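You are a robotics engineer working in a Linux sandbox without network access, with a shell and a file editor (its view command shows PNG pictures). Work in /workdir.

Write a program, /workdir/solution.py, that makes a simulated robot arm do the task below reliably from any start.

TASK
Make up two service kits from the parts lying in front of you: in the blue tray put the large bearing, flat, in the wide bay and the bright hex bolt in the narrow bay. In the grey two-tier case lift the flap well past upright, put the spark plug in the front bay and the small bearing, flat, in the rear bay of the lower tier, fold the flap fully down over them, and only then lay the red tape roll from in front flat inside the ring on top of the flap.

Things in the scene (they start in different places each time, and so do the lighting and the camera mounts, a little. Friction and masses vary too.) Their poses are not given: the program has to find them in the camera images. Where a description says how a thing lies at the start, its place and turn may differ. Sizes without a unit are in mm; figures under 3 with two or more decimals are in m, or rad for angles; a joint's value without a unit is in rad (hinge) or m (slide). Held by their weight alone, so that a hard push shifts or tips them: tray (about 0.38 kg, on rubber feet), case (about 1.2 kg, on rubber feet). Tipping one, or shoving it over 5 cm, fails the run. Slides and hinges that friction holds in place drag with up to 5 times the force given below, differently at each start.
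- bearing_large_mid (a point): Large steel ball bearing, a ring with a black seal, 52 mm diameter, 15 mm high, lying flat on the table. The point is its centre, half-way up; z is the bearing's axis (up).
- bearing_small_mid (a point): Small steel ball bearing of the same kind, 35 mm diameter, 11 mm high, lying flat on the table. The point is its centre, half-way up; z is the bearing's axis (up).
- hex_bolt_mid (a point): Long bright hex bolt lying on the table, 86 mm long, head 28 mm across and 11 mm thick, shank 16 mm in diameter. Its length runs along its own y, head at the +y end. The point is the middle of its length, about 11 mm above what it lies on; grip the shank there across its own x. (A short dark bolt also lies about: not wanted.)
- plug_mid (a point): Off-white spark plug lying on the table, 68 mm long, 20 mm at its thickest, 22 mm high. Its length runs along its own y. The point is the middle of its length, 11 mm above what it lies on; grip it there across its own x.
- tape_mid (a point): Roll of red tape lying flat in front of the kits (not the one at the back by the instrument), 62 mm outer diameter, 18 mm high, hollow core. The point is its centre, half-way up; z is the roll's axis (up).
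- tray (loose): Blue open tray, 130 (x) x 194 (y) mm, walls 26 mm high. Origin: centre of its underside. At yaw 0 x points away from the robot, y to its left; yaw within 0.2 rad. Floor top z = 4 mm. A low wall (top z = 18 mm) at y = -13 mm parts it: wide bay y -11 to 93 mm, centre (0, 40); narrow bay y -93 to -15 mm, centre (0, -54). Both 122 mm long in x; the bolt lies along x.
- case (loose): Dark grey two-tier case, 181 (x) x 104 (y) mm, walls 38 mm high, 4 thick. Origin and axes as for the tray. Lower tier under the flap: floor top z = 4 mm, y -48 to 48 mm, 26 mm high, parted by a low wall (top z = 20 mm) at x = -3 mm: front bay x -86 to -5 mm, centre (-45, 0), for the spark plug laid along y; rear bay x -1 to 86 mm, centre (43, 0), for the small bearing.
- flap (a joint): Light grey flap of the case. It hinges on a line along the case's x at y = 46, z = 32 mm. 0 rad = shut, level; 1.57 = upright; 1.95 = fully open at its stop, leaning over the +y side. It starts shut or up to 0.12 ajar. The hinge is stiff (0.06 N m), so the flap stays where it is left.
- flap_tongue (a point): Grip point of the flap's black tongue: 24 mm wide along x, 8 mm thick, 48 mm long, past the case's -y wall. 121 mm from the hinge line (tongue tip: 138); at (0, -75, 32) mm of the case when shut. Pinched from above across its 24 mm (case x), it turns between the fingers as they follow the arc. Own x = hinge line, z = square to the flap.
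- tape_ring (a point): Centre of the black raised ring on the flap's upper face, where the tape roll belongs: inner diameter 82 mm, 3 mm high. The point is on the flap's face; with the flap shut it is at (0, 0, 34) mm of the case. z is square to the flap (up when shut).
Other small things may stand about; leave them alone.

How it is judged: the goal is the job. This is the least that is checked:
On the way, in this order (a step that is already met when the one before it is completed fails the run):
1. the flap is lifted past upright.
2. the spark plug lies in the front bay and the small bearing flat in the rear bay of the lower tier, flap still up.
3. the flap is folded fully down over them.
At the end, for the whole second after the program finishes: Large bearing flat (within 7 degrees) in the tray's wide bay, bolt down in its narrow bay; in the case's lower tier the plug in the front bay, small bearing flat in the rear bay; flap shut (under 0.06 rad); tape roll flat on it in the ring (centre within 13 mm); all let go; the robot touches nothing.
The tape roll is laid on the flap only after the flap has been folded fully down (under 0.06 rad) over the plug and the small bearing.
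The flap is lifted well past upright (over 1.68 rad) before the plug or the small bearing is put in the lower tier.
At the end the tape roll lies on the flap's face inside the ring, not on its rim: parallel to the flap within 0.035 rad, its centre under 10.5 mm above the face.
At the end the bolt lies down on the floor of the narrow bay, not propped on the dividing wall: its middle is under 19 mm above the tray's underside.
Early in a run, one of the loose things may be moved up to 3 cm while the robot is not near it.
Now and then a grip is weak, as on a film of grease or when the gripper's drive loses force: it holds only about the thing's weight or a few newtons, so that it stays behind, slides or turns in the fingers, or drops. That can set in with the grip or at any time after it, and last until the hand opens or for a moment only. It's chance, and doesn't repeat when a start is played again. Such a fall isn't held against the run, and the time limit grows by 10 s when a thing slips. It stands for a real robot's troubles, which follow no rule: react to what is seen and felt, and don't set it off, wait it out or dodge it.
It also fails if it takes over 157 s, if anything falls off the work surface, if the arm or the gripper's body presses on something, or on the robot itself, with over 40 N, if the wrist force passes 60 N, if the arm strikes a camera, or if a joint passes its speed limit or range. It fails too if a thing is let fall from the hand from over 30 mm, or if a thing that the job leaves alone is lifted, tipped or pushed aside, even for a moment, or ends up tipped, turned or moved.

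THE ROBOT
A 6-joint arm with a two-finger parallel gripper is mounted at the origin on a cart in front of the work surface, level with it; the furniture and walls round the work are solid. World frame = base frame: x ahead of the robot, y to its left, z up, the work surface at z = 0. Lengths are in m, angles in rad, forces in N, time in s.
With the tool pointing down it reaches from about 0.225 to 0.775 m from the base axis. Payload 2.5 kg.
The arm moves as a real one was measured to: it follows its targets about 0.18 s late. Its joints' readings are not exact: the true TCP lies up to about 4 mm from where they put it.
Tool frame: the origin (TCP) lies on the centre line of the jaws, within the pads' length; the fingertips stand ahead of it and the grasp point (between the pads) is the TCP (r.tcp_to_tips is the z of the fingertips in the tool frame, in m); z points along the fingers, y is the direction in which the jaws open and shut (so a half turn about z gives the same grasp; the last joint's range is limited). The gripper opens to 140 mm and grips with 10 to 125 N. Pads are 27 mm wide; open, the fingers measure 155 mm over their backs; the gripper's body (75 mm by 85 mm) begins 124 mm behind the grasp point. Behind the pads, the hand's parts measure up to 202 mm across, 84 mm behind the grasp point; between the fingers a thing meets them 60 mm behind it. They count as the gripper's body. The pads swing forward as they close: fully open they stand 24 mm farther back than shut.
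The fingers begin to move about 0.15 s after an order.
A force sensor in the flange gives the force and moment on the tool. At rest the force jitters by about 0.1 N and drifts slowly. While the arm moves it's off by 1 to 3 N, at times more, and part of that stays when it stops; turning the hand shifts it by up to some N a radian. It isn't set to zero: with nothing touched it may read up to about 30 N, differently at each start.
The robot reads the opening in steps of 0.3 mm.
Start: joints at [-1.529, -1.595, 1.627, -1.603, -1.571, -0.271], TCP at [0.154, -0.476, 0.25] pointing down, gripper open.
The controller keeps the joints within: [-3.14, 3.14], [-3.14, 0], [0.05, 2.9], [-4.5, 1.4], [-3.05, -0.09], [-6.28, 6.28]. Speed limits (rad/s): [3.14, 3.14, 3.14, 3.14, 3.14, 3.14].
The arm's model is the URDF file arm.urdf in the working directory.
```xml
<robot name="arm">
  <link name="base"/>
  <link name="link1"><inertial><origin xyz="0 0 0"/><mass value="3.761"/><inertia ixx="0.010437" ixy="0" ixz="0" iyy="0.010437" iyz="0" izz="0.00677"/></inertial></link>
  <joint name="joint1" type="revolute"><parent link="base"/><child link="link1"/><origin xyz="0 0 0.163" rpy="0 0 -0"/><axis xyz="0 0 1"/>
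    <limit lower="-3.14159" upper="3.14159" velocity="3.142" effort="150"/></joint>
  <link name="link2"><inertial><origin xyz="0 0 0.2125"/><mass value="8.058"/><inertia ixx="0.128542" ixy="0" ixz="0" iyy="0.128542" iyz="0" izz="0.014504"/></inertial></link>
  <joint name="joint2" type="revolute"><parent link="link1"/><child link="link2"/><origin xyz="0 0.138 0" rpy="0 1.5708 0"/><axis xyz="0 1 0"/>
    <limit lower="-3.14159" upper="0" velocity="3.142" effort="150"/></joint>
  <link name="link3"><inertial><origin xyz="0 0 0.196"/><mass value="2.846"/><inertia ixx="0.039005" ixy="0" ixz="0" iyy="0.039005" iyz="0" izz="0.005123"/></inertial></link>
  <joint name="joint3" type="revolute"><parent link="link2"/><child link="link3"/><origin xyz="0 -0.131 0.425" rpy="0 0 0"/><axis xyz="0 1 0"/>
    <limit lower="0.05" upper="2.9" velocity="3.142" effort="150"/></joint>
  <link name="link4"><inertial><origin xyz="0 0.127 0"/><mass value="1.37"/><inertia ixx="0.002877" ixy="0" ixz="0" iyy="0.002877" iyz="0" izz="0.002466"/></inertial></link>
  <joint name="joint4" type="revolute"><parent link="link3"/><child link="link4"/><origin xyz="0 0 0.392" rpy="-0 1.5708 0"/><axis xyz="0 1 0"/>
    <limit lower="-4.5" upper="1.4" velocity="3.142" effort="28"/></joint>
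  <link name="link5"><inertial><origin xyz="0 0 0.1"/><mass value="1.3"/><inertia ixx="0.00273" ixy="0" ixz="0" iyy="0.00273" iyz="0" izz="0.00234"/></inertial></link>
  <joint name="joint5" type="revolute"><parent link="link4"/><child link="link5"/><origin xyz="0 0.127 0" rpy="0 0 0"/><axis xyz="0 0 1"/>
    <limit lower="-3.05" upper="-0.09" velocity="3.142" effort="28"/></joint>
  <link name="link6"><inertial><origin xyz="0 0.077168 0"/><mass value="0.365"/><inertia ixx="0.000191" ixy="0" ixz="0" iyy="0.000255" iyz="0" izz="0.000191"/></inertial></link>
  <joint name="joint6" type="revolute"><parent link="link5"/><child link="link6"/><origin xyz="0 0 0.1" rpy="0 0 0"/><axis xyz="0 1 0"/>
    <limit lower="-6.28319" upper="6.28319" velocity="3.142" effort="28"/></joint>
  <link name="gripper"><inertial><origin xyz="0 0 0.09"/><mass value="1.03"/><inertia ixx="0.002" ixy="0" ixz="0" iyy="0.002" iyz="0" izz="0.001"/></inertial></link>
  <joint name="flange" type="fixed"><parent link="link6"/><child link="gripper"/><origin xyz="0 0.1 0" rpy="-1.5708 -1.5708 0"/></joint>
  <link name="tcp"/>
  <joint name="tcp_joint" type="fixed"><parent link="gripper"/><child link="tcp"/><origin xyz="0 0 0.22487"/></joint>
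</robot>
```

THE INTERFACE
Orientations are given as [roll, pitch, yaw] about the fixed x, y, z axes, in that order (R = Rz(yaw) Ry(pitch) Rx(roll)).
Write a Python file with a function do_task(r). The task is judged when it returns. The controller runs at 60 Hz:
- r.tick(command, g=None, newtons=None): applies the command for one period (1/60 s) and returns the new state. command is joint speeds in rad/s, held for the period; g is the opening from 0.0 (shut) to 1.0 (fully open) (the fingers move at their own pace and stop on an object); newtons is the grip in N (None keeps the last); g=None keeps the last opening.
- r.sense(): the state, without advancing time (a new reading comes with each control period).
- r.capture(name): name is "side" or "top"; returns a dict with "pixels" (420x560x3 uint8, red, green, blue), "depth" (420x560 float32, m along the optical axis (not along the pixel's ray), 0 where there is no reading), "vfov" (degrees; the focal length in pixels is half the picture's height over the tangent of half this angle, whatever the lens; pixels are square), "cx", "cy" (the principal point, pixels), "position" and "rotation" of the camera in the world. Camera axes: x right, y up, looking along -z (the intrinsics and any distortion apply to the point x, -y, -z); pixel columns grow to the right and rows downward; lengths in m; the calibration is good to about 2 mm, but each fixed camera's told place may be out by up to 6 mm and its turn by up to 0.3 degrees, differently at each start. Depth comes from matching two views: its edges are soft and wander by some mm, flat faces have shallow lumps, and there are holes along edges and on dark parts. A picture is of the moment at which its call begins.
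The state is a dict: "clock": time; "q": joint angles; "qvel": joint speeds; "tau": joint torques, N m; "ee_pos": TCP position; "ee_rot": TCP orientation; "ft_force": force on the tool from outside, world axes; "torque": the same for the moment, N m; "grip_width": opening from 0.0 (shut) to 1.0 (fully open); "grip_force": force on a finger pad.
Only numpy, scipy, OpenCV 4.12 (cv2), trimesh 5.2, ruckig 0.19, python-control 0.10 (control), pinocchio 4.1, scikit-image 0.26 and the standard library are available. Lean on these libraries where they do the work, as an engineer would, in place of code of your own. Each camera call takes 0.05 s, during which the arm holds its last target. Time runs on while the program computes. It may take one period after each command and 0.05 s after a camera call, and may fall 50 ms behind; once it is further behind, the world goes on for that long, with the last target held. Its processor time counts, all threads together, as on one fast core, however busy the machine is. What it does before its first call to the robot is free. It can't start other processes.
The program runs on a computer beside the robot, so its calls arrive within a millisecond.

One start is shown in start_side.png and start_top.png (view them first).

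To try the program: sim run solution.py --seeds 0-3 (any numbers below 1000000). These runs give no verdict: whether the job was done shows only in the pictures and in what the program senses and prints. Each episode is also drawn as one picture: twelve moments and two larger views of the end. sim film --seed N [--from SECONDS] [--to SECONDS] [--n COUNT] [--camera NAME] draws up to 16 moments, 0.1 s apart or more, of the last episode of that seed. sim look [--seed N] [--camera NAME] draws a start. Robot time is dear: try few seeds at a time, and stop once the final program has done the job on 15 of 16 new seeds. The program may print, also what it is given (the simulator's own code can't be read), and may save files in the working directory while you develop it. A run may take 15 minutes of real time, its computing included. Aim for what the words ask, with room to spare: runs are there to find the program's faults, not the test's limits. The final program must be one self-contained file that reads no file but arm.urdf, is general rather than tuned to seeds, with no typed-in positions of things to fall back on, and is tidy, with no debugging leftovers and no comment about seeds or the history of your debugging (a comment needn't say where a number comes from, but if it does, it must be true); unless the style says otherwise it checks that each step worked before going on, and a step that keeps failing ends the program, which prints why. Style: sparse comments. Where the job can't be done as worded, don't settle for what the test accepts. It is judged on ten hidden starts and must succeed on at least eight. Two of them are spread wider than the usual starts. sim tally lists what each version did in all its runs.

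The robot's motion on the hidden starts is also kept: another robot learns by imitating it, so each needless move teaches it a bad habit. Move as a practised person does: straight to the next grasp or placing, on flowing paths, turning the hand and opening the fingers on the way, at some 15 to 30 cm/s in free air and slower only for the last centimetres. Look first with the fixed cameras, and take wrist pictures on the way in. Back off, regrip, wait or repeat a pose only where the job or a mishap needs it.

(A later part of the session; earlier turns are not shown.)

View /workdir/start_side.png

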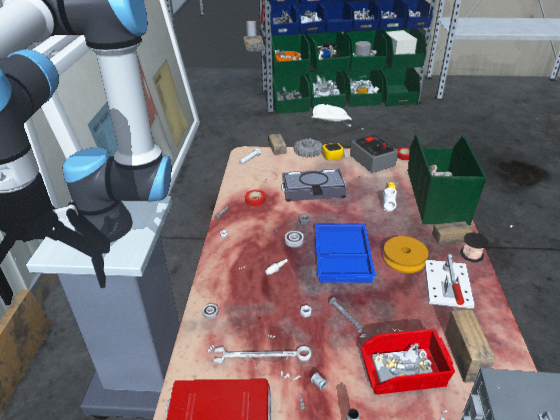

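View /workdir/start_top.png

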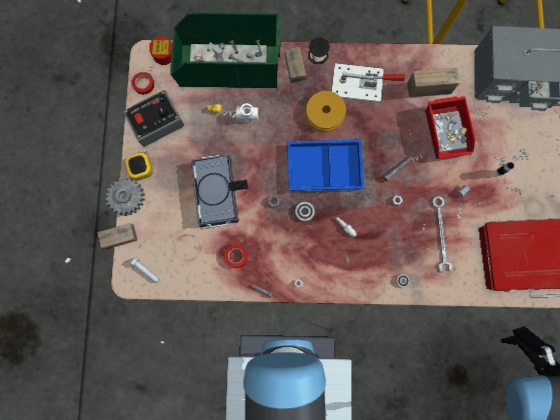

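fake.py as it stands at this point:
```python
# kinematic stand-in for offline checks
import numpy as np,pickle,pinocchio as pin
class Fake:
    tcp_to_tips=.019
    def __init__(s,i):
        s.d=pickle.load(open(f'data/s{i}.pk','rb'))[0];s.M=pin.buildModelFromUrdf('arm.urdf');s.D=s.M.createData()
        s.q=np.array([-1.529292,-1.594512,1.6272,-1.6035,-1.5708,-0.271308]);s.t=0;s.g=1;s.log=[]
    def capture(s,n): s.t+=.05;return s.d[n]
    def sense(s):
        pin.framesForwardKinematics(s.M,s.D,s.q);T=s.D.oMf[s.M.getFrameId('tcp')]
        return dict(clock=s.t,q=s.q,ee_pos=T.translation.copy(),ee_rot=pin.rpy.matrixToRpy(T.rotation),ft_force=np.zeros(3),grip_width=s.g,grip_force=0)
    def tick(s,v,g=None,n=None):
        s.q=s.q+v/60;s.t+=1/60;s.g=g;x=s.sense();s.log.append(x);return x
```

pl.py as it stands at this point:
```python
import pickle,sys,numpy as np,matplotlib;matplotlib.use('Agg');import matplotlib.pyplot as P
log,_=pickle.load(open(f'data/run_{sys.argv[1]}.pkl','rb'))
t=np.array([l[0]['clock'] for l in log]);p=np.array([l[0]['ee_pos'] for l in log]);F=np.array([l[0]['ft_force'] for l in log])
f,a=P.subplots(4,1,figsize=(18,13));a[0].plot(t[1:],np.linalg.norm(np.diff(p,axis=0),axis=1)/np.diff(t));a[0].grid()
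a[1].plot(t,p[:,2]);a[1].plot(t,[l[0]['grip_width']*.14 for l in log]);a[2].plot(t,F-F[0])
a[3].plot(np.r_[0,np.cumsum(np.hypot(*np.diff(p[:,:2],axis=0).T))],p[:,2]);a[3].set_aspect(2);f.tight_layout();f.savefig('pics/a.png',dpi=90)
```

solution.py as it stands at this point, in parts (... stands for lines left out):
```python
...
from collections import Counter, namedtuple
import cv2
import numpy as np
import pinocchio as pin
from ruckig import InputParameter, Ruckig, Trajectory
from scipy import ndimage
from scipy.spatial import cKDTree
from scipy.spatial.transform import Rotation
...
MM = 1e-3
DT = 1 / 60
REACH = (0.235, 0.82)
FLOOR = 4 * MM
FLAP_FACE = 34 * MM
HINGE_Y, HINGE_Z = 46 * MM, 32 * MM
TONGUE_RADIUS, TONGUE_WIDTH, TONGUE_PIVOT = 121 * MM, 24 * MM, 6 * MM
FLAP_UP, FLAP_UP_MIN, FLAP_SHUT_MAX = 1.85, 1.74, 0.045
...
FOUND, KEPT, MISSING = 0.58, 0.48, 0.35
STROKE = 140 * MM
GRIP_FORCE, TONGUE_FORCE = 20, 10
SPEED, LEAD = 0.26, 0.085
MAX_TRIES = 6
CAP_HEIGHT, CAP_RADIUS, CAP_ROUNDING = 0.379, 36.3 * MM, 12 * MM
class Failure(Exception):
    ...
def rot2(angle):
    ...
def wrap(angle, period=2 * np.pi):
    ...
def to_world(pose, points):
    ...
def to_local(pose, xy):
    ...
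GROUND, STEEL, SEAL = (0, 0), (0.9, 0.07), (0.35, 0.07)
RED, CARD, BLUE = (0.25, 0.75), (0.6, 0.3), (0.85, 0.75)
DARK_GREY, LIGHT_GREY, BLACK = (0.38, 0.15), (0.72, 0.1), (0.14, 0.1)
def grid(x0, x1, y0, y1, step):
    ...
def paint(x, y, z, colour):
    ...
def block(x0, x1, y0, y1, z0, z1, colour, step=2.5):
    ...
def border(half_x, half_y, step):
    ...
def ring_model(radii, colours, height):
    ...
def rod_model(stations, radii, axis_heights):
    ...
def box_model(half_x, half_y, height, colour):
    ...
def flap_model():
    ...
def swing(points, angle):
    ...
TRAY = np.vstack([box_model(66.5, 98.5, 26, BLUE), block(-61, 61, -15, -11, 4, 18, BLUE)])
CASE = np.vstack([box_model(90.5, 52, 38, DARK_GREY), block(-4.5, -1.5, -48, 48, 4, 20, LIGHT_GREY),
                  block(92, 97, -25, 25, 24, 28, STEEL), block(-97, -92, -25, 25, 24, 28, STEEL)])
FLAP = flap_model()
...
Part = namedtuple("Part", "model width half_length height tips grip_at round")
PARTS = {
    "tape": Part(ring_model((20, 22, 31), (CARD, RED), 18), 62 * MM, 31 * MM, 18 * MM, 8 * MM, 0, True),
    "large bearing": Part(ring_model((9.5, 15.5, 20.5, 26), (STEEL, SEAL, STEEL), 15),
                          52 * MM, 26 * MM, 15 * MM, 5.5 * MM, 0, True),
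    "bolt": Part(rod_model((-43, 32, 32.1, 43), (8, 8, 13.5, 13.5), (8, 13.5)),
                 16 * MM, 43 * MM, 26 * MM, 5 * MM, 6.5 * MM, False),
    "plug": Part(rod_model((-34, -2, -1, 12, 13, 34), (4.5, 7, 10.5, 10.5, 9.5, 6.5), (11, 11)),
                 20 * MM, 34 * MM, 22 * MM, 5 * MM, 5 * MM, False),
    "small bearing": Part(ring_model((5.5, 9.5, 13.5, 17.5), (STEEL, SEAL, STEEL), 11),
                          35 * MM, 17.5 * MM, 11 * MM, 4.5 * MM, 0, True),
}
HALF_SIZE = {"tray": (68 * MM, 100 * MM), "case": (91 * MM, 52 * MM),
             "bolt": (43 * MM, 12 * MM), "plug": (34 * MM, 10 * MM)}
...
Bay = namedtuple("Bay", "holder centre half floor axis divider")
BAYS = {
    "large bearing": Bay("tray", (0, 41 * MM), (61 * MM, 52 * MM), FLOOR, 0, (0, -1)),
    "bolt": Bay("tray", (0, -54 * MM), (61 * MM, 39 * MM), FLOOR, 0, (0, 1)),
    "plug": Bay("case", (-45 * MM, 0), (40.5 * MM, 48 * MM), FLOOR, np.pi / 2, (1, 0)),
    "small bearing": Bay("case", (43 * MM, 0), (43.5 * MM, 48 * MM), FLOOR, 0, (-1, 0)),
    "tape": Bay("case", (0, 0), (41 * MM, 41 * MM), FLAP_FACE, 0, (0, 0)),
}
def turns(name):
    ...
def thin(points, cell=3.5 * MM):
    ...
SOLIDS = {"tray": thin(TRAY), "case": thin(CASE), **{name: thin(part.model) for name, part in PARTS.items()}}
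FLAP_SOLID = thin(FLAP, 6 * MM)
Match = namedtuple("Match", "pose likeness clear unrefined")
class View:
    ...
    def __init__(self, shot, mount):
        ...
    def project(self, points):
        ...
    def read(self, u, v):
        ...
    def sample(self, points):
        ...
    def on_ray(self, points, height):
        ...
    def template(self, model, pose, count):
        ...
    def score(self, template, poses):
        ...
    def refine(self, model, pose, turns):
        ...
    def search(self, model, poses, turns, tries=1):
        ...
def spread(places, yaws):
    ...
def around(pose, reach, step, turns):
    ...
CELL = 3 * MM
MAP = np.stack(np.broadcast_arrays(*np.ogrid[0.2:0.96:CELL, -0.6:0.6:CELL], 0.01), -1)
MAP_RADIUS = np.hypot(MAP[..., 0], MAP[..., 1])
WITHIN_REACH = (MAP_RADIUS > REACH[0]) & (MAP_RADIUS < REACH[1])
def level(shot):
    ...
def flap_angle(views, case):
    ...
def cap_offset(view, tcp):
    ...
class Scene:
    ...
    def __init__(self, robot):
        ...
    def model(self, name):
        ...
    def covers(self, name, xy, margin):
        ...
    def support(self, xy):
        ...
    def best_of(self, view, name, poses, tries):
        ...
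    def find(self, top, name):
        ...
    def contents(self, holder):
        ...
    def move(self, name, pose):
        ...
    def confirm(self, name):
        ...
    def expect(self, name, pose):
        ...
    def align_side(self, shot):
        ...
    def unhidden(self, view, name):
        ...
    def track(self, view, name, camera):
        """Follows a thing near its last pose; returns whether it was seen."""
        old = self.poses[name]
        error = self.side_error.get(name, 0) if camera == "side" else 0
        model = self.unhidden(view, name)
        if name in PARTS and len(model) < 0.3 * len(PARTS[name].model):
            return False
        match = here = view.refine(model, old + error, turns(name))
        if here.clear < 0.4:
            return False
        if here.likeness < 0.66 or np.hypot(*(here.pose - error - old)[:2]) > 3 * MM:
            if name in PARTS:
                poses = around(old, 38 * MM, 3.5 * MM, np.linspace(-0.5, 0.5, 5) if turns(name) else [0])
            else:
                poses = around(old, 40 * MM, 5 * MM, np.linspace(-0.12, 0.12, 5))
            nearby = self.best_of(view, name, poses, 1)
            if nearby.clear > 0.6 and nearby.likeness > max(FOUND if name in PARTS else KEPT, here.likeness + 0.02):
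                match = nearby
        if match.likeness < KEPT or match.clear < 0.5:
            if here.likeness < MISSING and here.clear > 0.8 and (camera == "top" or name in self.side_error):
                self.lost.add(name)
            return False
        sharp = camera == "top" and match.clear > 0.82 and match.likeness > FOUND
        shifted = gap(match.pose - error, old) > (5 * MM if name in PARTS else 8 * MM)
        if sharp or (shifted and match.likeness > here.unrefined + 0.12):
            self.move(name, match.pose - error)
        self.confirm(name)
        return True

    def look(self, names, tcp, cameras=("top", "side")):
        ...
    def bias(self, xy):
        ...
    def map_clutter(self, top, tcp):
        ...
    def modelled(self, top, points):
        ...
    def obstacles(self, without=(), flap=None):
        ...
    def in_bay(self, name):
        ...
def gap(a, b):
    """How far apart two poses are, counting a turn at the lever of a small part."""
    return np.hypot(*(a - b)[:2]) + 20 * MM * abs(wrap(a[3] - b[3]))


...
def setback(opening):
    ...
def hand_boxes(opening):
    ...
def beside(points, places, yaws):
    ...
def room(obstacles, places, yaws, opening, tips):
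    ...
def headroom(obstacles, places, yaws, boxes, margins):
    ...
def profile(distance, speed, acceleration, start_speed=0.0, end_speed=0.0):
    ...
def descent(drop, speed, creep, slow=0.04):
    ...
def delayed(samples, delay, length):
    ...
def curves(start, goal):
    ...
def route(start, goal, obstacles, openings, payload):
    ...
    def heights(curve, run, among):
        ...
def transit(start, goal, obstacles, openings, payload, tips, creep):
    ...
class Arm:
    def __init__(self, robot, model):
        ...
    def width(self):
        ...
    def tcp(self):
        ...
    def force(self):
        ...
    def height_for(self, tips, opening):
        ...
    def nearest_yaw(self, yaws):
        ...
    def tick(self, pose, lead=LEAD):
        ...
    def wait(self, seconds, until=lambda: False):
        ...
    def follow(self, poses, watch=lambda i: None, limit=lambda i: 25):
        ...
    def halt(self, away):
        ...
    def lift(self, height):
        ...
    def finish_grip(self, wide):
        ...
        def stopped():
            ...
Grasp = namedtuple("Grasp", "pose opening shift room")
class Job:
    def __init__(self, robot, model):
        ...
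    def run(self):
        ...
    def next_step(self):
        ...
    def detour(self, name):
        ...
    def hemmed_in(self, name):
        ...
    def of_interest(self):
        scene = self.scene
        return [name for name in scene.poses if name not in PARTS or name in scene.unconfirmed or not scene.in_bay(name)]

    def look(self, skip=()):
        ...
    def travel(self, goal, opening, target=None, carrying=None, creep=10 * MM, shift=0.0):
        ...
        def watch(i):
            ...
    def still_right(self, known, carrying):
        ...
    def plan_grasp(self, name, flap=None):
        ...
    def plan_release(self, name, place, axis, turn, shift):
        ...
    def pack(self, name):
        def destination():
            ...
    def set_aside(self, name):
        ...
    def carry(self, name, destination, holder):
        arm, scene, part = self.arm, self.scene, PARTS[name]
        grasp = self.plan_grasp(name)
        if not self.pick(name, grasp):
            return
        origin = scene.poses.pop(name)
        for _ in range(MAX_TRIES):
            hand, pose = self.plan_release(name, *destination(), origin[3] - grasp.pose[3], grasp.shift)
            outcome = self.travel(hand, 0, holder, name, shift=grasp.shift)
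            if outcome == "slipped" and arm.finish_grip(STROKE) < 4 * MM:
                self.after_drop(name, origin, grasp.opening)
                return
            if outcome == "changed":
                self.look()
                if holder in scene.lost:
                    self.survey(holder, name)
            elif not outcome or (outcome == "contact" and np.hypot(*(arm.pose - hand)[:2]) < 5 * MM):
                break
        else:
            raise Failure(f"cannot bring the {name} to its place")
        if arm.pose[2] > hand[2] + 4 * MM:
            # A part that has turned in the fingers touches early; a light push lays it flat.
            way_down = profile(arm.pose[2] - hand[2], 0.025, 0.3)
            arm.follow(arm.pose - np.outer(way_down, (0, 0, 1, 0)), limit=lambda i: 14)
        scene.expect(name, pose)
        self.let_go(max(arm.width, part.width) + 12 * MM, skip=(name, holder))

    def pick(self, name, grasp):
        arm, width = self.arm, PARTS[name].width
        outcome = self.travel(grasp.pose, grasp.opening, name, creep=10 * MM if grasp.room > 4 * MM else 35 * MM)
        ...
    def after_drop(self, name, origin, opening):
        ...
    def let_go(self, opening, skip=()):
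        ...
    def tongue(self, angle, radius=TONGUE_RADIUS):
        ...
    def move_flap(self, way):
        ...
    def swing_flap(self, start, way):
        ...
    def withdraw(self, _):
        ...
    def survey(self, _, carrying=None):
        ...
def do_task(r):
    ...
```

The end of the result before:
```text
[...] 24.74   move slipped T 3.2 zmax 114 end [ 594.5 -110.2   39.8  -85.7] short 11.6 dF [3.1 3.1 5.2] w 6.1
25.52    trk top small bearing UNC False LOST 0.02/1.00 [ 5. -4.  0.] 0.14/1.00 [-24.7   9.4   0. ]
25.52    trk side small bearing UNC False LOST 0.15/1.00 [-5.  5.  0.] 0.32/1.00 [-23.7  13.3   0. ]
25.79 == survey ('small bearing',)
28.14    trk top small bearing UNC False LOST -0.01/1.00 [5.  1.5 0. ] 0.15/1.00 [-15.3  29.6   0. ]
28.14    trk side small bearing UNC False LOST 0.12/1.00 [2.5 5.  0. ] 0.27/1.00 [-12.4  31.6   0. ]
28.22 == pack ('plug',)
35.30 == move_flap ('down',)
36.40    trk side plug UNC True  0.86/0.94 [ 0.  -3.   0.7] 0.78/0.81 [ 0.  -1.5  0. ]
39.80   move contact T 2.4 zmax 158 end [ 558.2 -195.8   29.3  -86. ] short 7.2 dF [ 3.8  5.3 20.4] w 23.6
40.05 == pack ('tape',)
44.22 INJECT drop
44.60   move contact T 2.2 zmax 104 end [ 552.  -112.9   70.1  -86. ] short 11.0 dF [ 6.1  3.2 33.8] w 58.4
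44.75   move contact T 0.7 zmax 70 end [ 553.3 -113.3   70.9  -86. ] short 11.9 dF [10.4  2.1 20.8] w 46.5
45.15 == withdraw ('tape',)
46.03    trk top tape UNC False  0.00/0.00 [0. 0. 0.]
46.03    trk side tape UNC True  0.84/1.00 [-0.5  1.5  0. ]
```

```bash
cd /workdir; python3 - <<'E'
s=open('solution.py').read()
def rep(a,b):
    global s
    assert s.count(a)==1,(a,s.count(a));s=s.replace(a,b)
rep('''        shifted = gap(match.pose - error, old) > (5 * MM if name in PARTS else 8 * MM)
        if sharp or (shifted and match.likeness > here.unrefined + 0.12):
''','''        change = match.pose - error - old
        if name in PARTS:
            shifted = gap(change, 0) > 5 * MM and match.likeness > here.unrefined + 0.12
        else:
            # The side camera is sharper across its line of sight (x) than along it.
            shifted = gap(change * (2, 1, 1, 1), 0) > 8 * MM and match.likeness > here.unrefined + 0.05
        if sharp or shifted:
''')
rep('''    return np.hypot(*(a - b)[:2]) + 20 * MM * abs(wrap(a[3] - b[3]))''','''    x, y, _, turn = a - b
    return np.hypot(x, y) + 20 * MM * abs(wrap(turn))''')
rep('''        if arm.pose[2] > hand[2] + 4 * MM:
''','''        touched_early = arm.pose[2] > hand[2] + 4 * MM
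        if touched_early:
''')
rep('''skip=(name, holder))
''','''skip=(name, holder))
        if touched_early and name == "tape":
            # The ring leaves little play, so this takes a look from above.
            scene.lost.add(name)
''')
rep('''        return [name for name in scene.poses if name not in PARTS or name in scene.unconfirmed or not scene.in_bay(name)]''','''        return [name for name in scene.poses
                if name not in PARTS or name in scene.unconfirmed or not scene.in_bay(name)]''')
open('solution.py','w').write(s)
E
awk 'length>120{print FILENAME": "FNR}' solution.py
rm -r data/run_* data/log_* data/caps_*; sim run dev.py --seeds 100-105 | grep -v drawn; grep -hE "move [^N]|LOST|survey" data/log_* | grep -v "contact T 2.[1-5] zmax 15"| cut -c1-140
```

```text
seed 100: ran (45.76 s, 0.54 s of it while the program computed)
  peaks (forces smoothed over 0.04 s; joint_speed as a share of its limit): {'wrist_N': 17.45, 'joint_speed': 0.51}
  printed:
    job time 42.0 AUDIT tape-ring [-0.7 -1.5] 0.80 ring-case [ 0.2 -0.5] flap 0.00 0.87 0.82
    large bearing [ 0.1 -2.5] True; bolt [0. 0.] True; plug [-0. -0.] True; small bearing [-0. -0.] True; tape [0. 0.] True; [] 0 aborts flap 0.03 27011_4416
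seed 101: ran (44.68 s, 0.78 s of it while the program computed)
  peaks (forces smoothed over 0.04 s; joint_speed as a share of its limit): {'wrist_N': 18.91, 'joint_speed': 0.41}
  printed:
    job time 40.9 AUDIT tape-ring [-0.1 -1. ] 0.84 ring-case [ 0.6 -0. ] flap -0.01 0.88 0.84
    large bearing [-0.  0.] True; bolt [-0.6 -0.4] True; plug [0. 0.] True; small bearing [ 0. -0.] True; tape [0. 0.] True; [] 0 aborts flap 0.01 28165_5141
seed 102: ran (43.43 s, 0.86 s of it while the program computed)
  peaks (forces smoothed over 0.04 s; joint_speed as a share of its limit): {'wrist_N': 17.33, 'joint_speed': 0.43}
  printed:
    job time 39.6 AUDIT tape-ring [-0.5  0.2] 0.78 ring-case [ 0.  -0.7] flap 0.00 0.85 0.83
    large bearing [-1.1 -1.5] True; bolt [-0.  0.] True; plug [0. 0.] True; small bearing [-0.  0.] True; tape [0. 0.] True; [] 0 aborts flap 0.01 30753_3428
seed 103: ran (47.21 s, 0.69 s of it while the program computed)
  peaks (forces smoothed over 0.04 s; joint_speed as a share of its limit): {'wrist_N': 16.74, 'joint_speed': 0.54}
  printed:
    job time 43.5 AUDIT tape-ring [0.  0.4] 0.82 ring-case [ 0.5 -0.4] flap 0.01 0.88 0.84
    large bearing [-0.  0.] True; bolt [-0.5 -1. ] True; plug [ 0. -0.] True; small bearing [-0. -0.] True; tape [0. 0.] True; [] 0 aborts flap 0.01 28736_2741
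seed 104: ran (47.36 s, 0.86 s of it while the program computed)
  peaks (forces smoothed over 0.04 s; joint_speed as a share of its limit): {'wrist_N': 23.93, 'joint_speed': 0.4}
  printed:
    job time 43.9 AUDIT tape-ring [-0.7  0.4] 0.86 ring-case [ 0.2 -0.4] flap 0.01 0.90 0.87
    large bearing [-0. -0.] True; bolt [-0. -0.] True; plug [ 0. -0.] True; small bearing [ 0. -0.] True; tape [0. 0.] True; [] 0 aborts flap 0.01 27666_1979
seed 105: ran (43.16 s, 0.71 s of it while the program computed)
  peaks (forces smoothed over 0.04 s; joint_speed as a share of its limit): {'wrist_N': 17.98, 'joint_speed': 0.5}
  printed:
    job time 39.4 AUDIT tape-ring [-0.2 -0.6] 0.84 ring-case [0.7 0.1] flap 0.00 0.86 0.86
    large bearing [-0. -0.] True; bolt [-0. -0.] True; plug [-0.  0.] True; small bearing [ 1. -0.] True; tape [0. 0.] True; [('large bearing', 2)] 1 aborts flap 0.01 28813_5678
6 run
6.65   move contact T 3.2 zmax 114 end [585.6 145.1  32.9  -6.9] short 3.4 dF [ 6.2  3.2 19.4] w 14.2
23.51   move contact T 3.5 zmax 117 end [ 564.2 -166.2   33.4  -81.1] short 5.1 dF [ 6.   3.3 26.9] w 32.3
23.86   move contact T 0.5 zmax 33 end [ 564.4 -166.4   33.2  -81.1] short 5.0 dF [ 6.5  2.9 21.4] w 32.3
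2.98   move changed T 2.9 zmax 250 end [ 459.  -138.7   64.1  -72.1] short 41.9 dF [2.2 2.6 1.9] w 75.9
```

```bash
cd /workdir; rm -r data/run_* data/caps_* data/c1*.pkl data/e1.pkl; sim run cap.py --seeds 200-223 >/dev/null; i=16; for f in data/1*.pkl; do mv $f data/s$i.pk; i=$((i+1)); done
cat > t9.py <<'E'
from solution import *
from fake import Fake
import copy,sys
from multiprocessing import Pool
np.set_printoptions(precision=2,suppress=True,linewidth=170)
def one(i):
  r=Fake(i);j=Job(r,r.M);S=j.scene;v=View(r.d['top'],S.mounts['top'])
  o=f'{i} lik '+' '.join('%.2f'%v.refine(S.model(n),p,turns(n)).likeness for n,p in S.poses.items())+' room '+' '.join('%.0f'%(j.plan_grasp(n).room*1e3) for n in PARTS)+' up '+' '.join('%.0f'%(j.plan_grasp(n,FLAP_UP).room*1e3) for n in('plug','small bearing'))+f' side {len(S.side_error)} '
  for nm,g in dict(dim=(.5,.5,.5),bright=(1.4,1.4,1.4),warm=(1.12,1,.78),cool=(.82,1,1.18)).items():
    r2=Fake(i)
    for c in r2.d.values(): c['pixels']=np.clip(c['pixels']*np.array(g)+np.random.randn(420,560,3)*2,0,255).astype(np.uint8)
    try:
        T=Scene(r2);bad=[n for n in S.poses if gap(S.poses[n],T.poses[n])>.004]
        if bad:o+=f' {nm}:{[(n,round(gap(S.poses[n],T.poses[n])*1e3)) for n in bad]}'
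    except Failure as e:o+=f' {nm}:{e}'
  im=r.d['top']['pixels'][...,::-1].copy();im=cv2.resize(im,None,fx=2,fy=2,interpolation=2)
  for n,p in S.poses.items(): cv2.putText(im,n[0].upper() if n!='tape' else 'R',tuple((v.project(p[:3])*2+(14,-10)).astype(int)),0,.8,(0,255,0),2)
  return o,cv2.resize(im[220:640,180:920],None,fx=.57,fy=.57,interpolation=cv2.INTER_AREA)
with Pool(4) as p:R=p.map(one,range(40))
print('\n'.join(x[0] for x in R));I=[x[1] for x in R[16:]]
cv2.imwrite('pics/a.png',np.vstack([np.hstack(I[k:k+4]) for k in range(0,24,4)]))
E
OMP_NUM_THREADS=1 python3 t9.py
```

View /workdir/pics/a.png

```text
0 lik 0.81 0.76 0.74 0.85 0.78 0.89 0.78 room 12 12 10 12 12 up 12 12 side 6 
1 lik 0.83 0.78 0.83 0.82 0.89 0.89 0.79 room 12 12 12 12 12 up 12 12 side 7 
2 lik 0.75 0.84 0.82 0.85 0.87 0.74 0.70 room 12 12 12 12 12 up 12 12 side 7 
3 lik 0.83 0.84 0.78 0.87 0.81 0.88 0.80 room 12 12 12 12 12 up 12 12 side 7 
4 lik 0.79 0.83 0.86 0.87 0.88 0.84 0.72 room 12 12 12 12 12 up 12 12 side 7 
5 lik 0.81 0.79 0.74 0.81 0.83 0.77 0.83 room 12 12 12 12 12 up 12 12 side 7 
6 lik 0.79 0.81 0.75 0.79 0.79 0.85 0.83 room 12 12 12 12 12 up 12 12 side 7 
7 lik 0.80 0.83 0.78 0.80 0.76 0.81 0.78 room 12 12 12 12 12 up 12 12 side 7 
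8 lik 0.81 0.76 0.76 0.82 0.75 0.84 0.77 room 12 12 12 12 12 up 12 12 side 7  cool:[('bolt', 149), ('plug', 141)]
9 lik 0.82 0.78 0.86 0.88 0.84 0.85 0.82 room 12 12 12 12 12 up 12 12 side 7 
10 lik 0.80 0.82 0.78 0.85 0.86 0.84 0.82 room 12 12 12 12 12 up 12 12 side 7 
11 lik 0.77 0.82 0.83 0.86 0.73 0.77 0.76 room 12 12 12 12 12 up 12 12 side 7 
12 lik 0.81 0.84 0.86 0.78 0.81 0.89 0.81 room 12 12 12 12 12 up 12 12 side 7  cool:[('bolt', 377), ('plug', 361)]
13 lik 0.84 0.79 0.79 0.80 0.80 0.84 0.81 room 12 12 12 12 12 up 12 12 side 7  cool:[('bolt', 289), ('plug', 254)]
14 lik 0.79 0.82 0.75 0.80 0.82 0.79 0.76 room 12 12 12 12 12 up 12 12 side 7 
15 lik 0.81 0.76 0.76 0.78 0.86 0.83 0.72 room 12 12 12 12 12 up 10 12 side 7 
16 lik 0.79 0.82 0.84 0.78 0.84 0.78 0.83 room 12 12 12 12 12 up 12 12 side 7 
17 lik 0.80 0.81 0.79 0.79 0.82 0.88 0.72 room 12 12 12 12 12 up 12 12 side 6  cool:[('bolt', 486), ('plug', 492)]
18 lik 0.82 0.74 0.71 0.75 0.77 0.89 0.74 room 12 12 12 12 12 up 12 12 side 7 
19 lik 0.85 0.80 0.76 0.84 0.83 0.83 0.76 room 12 12 12 12 12 up 12 12 side 7 
20 lik 0.79 0.83 0.77 0.78 0.83 0.78 0.78 room 12 12 12 12 12 up 12 12 side 7 
21 lik 0.78 0.67 0.83 0.84 0.69 0.75 0.79 room 12 12 12 12 12 up 12 12 side 6  dim:[('bolt', 164), ('plug', 158)] cool:[('bolt', 164), ('plug', 297)]
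22 lik 0.77 0.82 0.72 0.78 0.81 0.83 0.78 room 12 12 12 12 12 up 12 12 side 7 
23 lik 0.77 0.80 0.84 0.79 0.84 0.88 0.74 room 12 12 12 12 12 up 12 12 side 7 
24 lik 0.84 0.80 0.76 0.80 0.84 0.87 0.75 room 12 12 12 12 12 up 12 12 side 7 
25 lik 0.83 0.80 0.83 0.79 0.90 0.88 0.82 room 12 12 12 12 12 up 12 12 side 7 
26 lik 0.80 0.82 0.82 0.82 0.89 0.85 0.85 room 12 12 12 12 10 up 12 10 side 7 
27 lik 0.80 0.83 0.84 0.79 0.91 0.83 0.77 room 12 12 12 12 12 up 12 12 side 7 
28 lik 0.77 0.79 0.76 0.82 0.80 0.86 0.76 room 12 12 12 12 12 up 12 12 side 7 
29 lik 0.78 0.82 0.80 0.89 0.77 0.81 0.79 room 12 12 12 12 12 up 12 12 side 7  cool:[('bolt', 186), ('plug', 172)]
30 lik 0.81 0.77 0.77 0.81 0.88 0.83 0.75 room 12 12 12 12 12 up 12 12 side 7 
31 lik 0.77 0.82 0.77 0.81 0.87 0.74 0.81 room 12 12 12 12 12 up 12 12 side 7 
32 lik 0.82 0.81 0.79 0.80 0.81 0.88 0.74 room 12 12 12 12 12 up 12 12 side 7 
33 lik 0.82 0.82 0.76 0.78 0.86 0.78 0.76 room 12 12 12 12 12 up 12 12 side 7 
34 lik 0.75 0.79 0.75 0.80 0.77 0.80 0.85 room 12 12 12 12 12 up 12 12 side 7 
35 lik 0.80 0.79 0.78 0.83 0.84 0.81 0.71 room 12 12 1 12 12 up 12 12 side 7 
36 lik 0.82 0.78 0.83 0.82 0.87 0.87 0.71 room 12 12 12 12 12 up 12 12 side 7 
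37 lik 0.79 0.81 0.84 0.85 0.82 0.85 0.79 room 12 12 12 12 12 up 12 12 side 7 
38 lik 0.80 0.80 0.76 0.82 0.87 0.81 0.78 room 12 12 12 12 12 up 12 12 side 7 
39 lik 0.77 0.83 0.77 0.82 0.83 0.77 0.77 room 12 12 12 12 12 up 12 12 side 7
```

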